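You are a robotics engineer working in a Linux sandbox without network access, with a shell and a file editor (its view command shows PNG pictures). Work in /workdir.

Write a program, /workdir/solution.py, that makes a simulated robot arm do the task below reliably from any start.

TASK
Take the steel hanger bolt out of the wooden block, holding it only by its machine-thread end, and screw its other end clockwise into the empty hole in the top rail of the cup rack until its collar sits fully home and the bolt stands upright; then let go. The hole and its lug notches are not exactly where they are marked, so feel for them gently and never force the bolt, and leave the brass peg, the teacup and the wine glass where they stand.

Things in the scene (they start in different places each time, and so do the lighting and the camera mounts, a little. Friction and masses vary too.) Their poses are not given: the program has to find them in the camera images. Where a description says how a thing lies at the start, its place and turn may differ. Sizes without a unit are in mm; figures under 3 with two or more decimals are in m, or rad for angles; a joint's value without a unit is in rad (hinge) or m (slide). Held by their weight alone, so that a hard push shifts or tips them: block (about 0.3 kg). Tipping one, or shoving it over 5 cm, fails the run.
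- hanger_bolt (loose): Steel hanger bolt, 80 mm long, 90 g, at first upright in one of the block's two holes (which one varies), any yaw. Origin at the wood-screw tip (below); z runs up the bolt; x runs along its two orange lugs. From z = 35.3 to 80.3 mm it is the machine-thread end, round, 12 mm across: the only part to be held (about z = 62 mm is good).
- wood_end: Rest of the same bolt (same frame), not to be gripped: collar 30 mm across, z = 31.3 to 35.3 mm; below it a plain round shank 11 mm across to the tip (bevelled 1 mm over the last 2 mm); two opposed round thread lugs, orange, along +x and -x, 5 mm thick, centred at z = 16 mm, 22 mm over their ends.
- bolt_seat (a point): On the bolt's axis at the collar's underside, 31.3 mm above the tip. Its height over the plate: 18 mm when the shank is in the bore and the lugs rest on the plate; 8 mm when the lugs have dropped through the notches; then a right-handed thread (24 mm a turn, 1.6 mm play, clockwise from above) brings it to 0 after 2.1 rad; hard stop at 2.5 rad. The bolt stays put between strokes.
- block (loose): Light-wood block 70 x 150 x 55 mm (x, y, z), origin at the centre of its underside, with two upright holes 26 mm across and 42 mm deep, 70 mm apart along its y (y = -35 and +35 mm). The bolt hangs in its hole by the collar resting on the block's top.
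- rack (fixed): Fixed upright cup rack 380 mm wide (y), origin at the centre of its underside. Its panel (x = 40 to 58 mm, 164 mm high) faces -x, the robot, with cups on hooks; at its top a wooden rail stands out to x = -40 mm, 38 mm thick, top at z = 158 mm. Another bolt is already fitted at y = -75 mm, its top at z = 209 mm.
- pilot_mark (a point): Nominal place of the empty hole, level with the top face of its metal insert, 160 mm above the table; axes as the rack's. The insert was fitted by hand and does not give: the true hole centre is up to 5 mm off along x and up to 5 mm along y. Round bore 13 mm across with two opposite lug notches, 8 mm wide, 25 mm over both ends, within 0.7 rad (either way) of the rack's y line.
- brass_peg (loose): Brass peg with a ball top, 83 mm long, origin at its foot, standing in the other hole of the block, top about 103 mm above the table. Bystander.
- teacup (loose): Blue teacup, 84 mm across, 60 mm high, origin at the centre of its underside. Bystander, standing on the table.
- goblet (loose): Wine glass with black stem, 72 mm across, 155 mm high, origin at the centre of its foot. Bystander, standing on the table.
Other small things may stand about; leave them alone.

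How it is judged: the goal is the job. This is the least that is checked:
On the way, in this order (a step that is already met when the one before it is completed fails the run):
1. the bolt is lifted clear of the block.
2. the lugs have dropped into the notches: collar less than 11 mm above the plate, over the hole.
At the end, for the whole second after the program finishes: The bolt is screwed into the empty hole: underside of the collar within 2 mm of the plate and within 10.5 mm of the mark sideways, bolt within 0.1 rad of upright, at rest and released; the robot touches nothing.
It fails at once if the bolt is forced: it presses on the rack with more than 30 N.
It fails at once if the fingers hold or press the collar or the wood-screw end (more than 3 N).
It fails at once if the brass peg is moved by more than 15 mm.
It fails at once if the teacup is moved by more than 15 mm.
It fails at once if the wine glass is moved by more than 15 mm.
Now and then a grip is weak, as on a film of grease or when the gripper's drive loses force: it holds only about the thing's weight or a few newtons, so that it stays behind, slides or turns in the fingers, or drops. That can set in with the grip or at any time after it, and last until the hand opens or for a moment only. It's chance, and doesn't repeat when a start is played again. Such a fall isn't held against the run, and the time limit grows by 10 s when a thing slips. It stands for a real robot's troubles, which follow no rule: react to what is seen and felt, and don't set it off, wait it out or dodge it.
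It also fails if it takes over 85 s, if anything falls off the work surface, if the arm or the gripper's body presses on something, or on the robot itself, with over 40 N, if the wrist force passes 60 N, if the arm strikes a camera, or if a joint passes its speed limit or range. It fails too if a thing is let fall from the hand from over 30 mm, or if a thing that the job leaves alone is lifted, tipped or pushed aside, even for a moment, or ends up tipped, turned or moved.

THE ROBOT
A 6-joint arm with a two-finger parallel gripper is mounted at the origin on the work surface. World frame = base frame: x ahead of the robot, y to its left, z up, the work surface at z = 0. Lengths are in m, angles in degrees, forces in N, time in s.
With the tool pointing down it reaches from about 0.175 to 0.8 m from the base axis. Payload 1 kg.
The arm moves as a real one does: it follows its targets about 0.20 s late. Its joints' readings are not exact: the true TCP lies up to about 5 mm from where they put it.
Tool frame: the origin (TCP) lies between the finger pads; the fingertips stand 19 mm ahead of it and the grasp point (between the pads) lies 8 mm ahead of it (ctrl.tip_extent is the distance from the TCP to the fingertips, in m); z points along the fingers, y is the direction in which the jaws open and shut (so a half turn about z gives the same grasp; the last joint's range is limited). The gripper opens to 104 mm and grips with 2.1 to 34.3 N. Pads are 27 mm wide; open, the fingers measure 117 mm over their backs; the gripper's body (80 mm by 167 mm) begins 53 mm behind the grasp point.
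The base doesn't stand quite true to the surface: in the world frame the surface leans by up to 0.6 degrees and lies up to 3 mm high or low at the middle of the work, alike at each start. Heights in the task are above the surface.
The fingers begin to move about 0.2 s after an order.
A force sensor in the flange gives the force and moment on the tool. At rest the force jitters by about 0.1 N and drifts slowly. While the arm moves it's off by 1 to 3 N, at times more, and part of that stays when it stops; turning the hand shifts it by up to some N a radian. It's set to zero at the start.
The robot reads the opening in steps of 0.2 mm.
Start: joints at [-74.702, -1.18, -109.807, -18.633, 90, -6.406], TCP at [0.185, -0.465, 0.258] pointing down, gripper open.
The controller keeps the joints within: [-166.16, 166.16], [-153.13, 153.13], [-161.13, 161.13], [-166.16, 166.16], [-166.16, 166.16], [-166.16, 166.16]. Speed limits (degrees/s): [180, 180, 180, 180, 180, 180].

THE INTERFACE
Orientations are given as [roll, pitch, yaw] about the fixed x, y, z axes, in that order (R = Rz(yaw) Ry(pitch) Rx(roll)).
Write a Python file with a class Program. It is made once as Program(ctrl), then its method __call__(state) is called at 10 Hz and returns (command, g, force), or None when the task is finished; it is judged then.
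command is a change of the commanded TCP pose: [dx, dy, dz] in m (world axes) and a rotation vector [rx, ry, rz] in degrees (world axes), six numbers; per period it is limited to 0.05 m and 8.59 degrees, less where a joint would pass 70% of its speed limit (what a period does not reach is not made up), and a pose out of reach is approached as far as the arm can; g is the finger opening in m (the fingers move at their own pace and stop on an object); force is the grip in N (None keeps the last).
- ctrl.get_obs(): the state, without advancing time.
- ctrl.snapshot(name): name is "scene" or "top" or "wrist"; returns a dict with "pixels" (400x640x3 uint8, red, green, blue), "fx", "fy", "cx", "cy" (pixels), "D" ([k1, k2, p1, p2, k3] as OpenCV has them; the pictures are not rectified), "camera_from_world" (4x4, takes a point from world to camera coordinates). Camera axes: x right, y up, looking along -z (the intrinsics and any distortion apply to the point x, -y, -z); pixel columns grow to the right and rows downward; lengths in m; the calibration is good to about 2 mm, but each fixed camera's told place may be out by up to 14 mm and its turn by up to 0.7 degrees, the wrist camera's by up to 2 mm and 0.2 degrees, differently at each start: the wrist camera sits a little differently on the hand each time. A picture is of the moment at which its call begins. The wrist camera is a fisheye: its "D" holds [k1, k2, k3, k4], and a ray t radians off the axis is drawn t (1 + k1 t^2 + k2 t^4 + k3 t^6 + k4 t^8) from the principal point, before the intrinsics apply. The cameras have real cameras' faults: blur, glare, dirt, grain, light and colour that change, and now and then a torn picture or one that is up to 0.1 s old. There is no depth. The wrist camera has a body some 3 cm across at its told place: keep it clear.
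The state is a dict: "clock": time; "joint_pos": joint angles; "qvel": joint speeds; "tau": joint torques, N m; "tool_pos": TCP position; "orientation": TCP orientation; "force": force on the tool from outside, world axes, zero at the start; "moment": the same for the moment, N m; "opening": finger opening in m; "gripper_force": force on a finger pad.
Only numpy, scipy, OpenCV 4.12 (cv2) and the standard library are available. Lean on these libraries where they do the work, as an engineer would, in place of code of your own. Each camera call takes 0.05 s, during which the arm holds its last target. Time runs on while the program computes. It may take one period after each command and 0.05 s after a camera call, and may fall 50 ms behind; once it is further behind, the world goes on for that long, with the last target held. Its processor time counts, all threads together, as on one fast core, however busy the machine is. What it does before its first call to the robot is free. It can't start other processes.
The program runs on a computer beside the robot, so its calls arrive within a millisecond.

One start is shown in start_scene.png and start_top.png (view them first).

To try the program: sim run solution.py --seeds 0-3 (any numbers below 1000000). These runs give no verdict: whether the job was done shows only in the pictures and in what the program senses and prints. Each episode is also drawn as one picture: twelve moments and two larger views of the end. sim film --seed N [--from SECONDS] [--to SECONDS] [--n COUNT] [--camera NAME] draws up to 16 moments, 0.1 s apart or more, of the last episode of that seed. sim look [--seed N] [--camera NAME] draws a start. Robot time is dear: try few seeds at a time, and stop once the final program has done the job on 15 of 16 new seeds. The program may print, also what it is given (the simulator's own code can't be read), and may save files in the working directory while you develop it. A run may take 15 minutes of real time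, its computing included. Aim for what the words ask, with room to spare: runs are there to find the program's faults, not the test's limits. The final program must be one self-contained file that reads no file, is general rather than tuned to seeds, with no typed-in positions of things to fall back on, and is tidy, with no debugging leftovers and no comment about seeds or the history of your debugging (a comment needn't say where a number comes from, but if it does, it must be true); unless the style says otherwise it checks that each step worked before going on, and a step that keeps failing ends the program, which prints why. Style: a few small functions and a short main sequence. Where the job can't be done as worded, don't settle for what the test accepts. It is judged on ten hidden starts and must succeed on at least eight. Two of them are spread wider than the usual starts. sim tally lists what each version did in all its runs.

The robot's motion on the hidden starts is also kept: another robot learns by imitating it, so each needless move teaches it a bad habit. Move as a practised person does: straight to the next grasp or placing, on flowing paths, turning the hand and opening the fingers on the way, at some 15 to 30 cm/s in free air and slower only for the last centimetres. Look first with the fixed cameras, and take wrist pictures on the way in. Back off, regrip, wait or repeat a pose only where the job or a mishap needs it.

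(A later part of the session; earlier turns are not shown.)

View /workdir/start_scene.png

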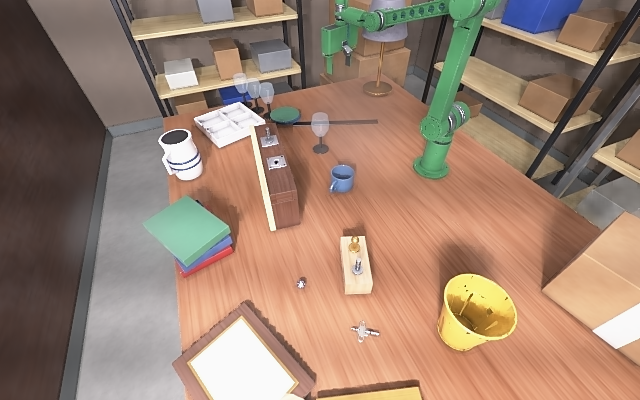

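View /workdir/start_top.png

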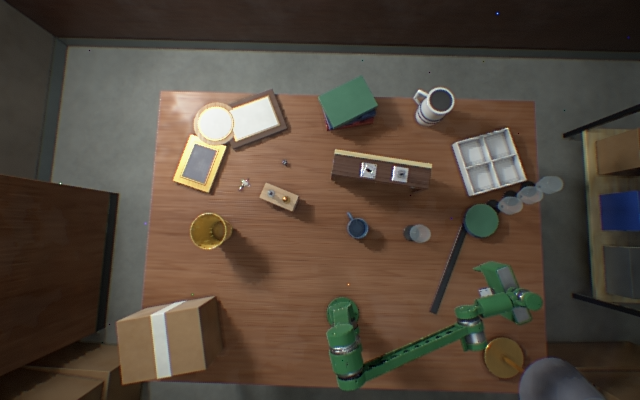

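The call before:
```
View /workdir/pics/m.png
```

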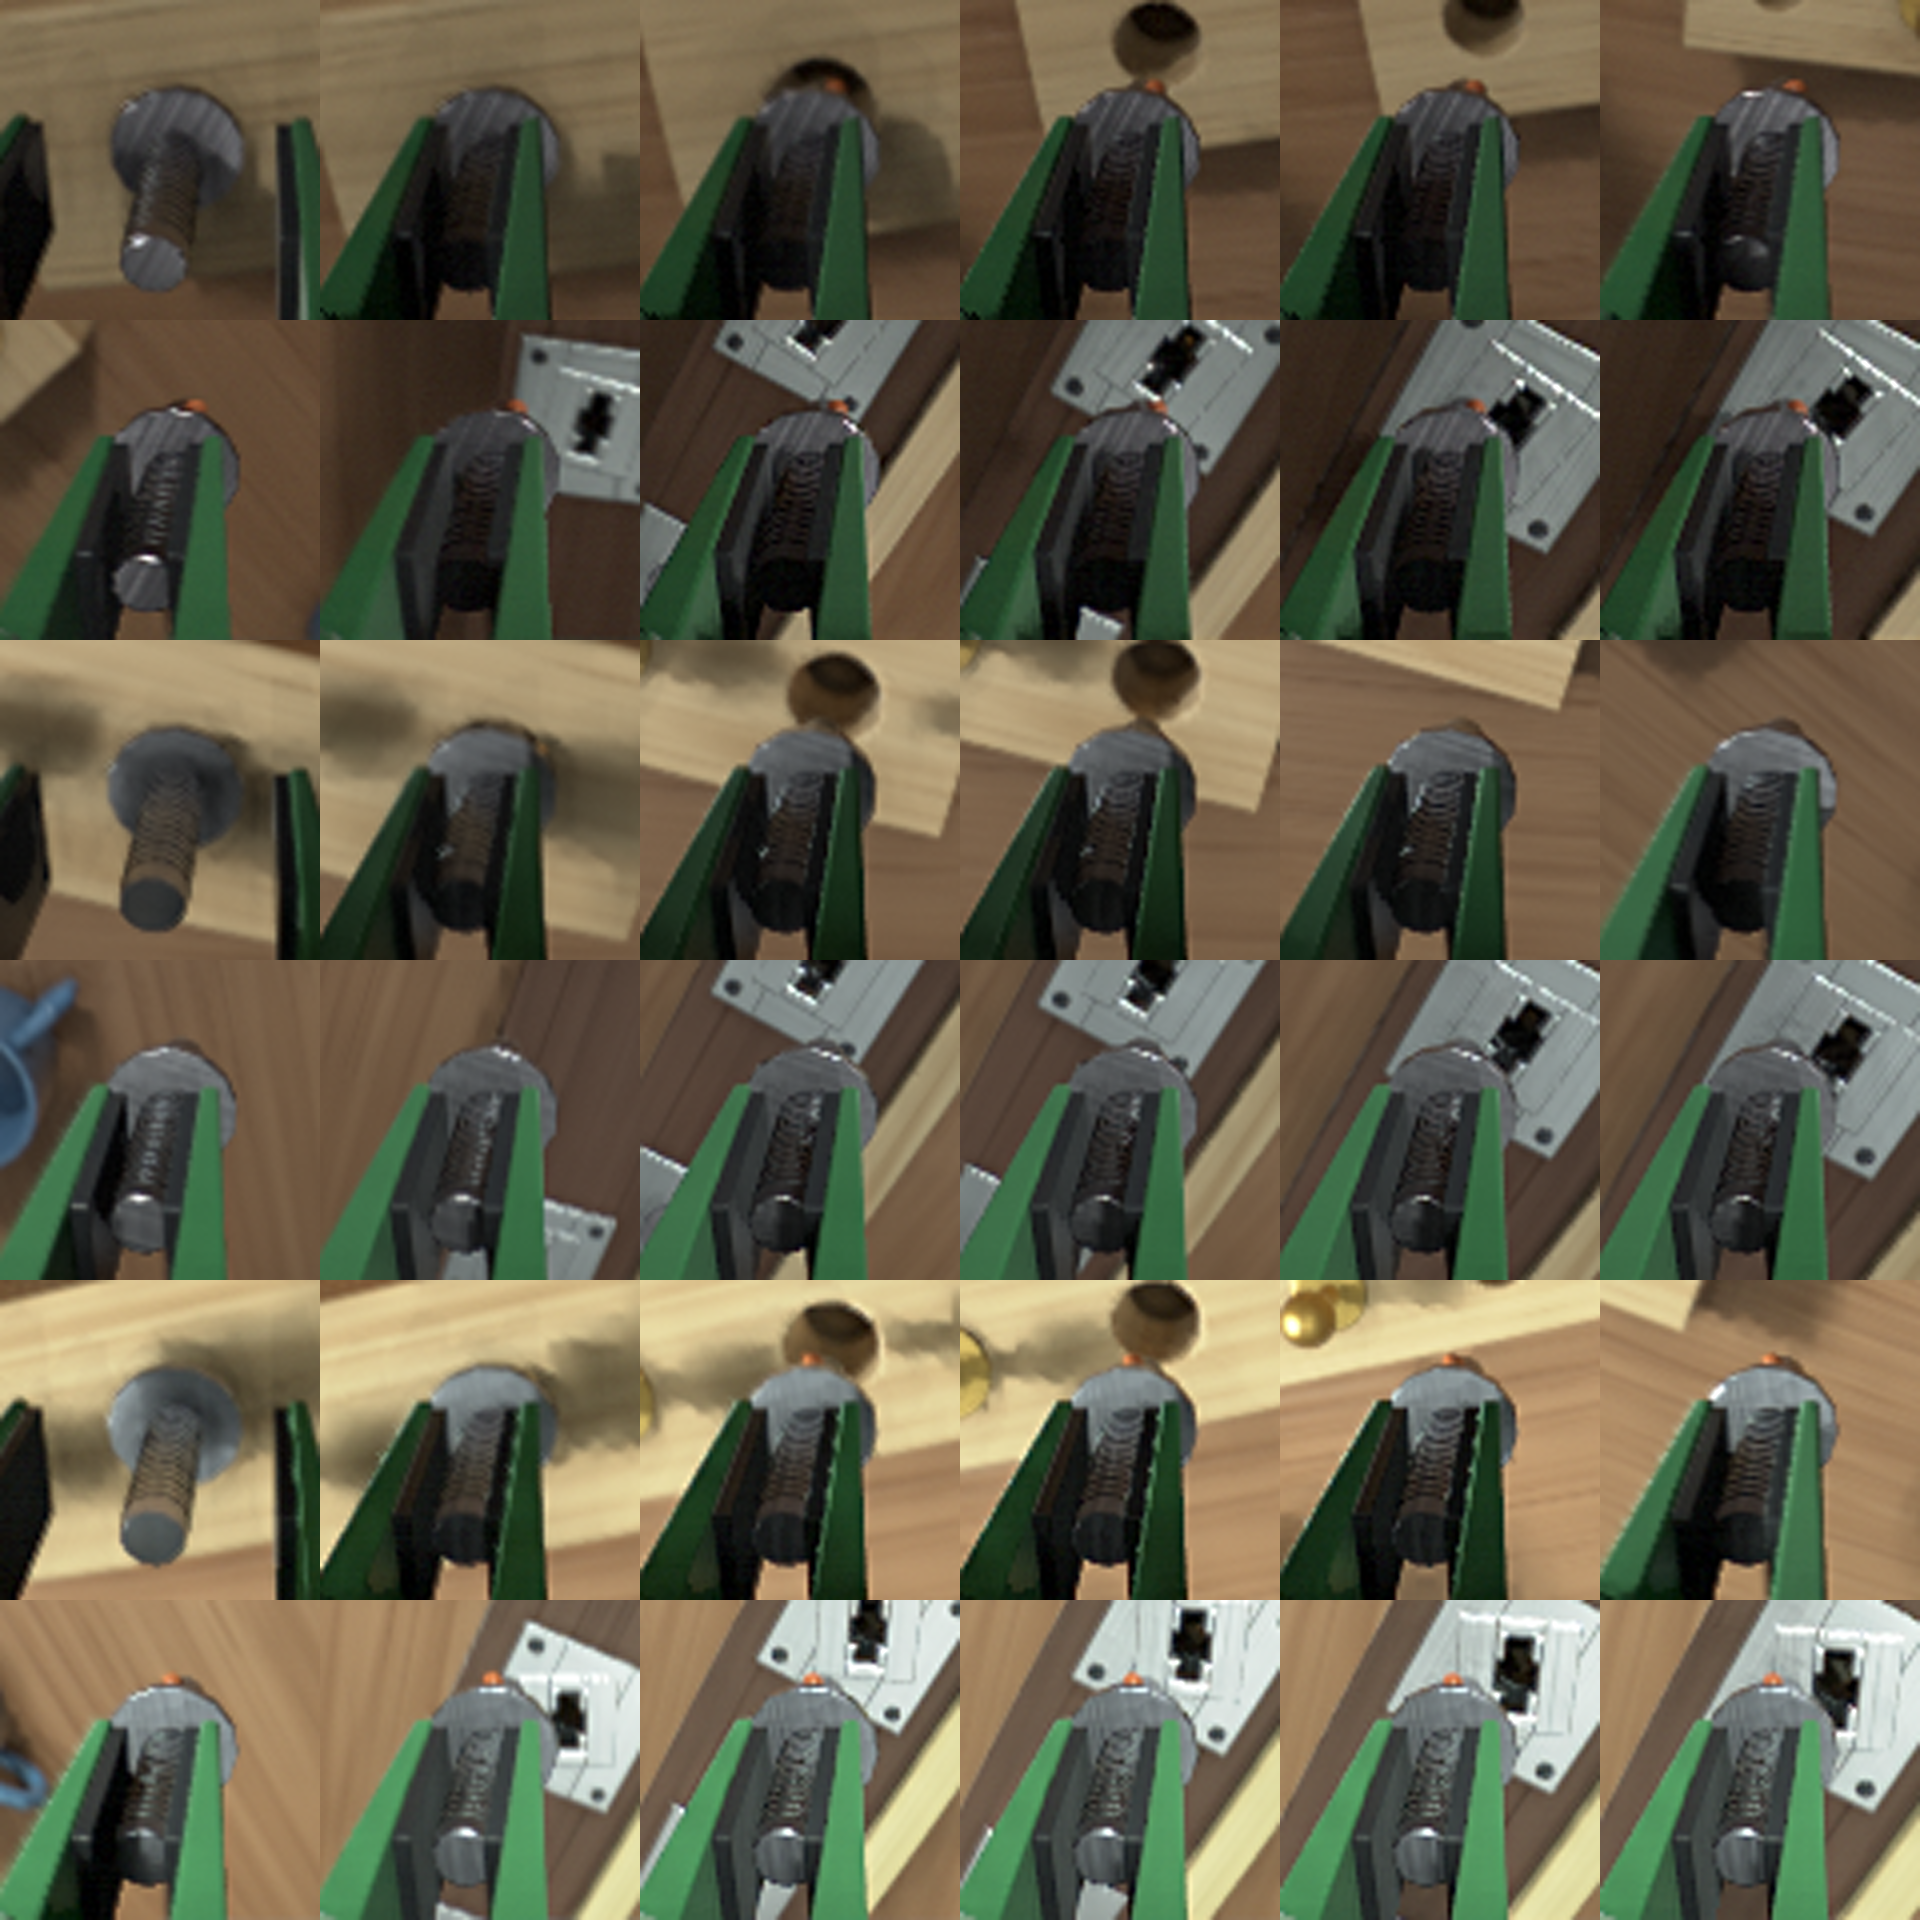

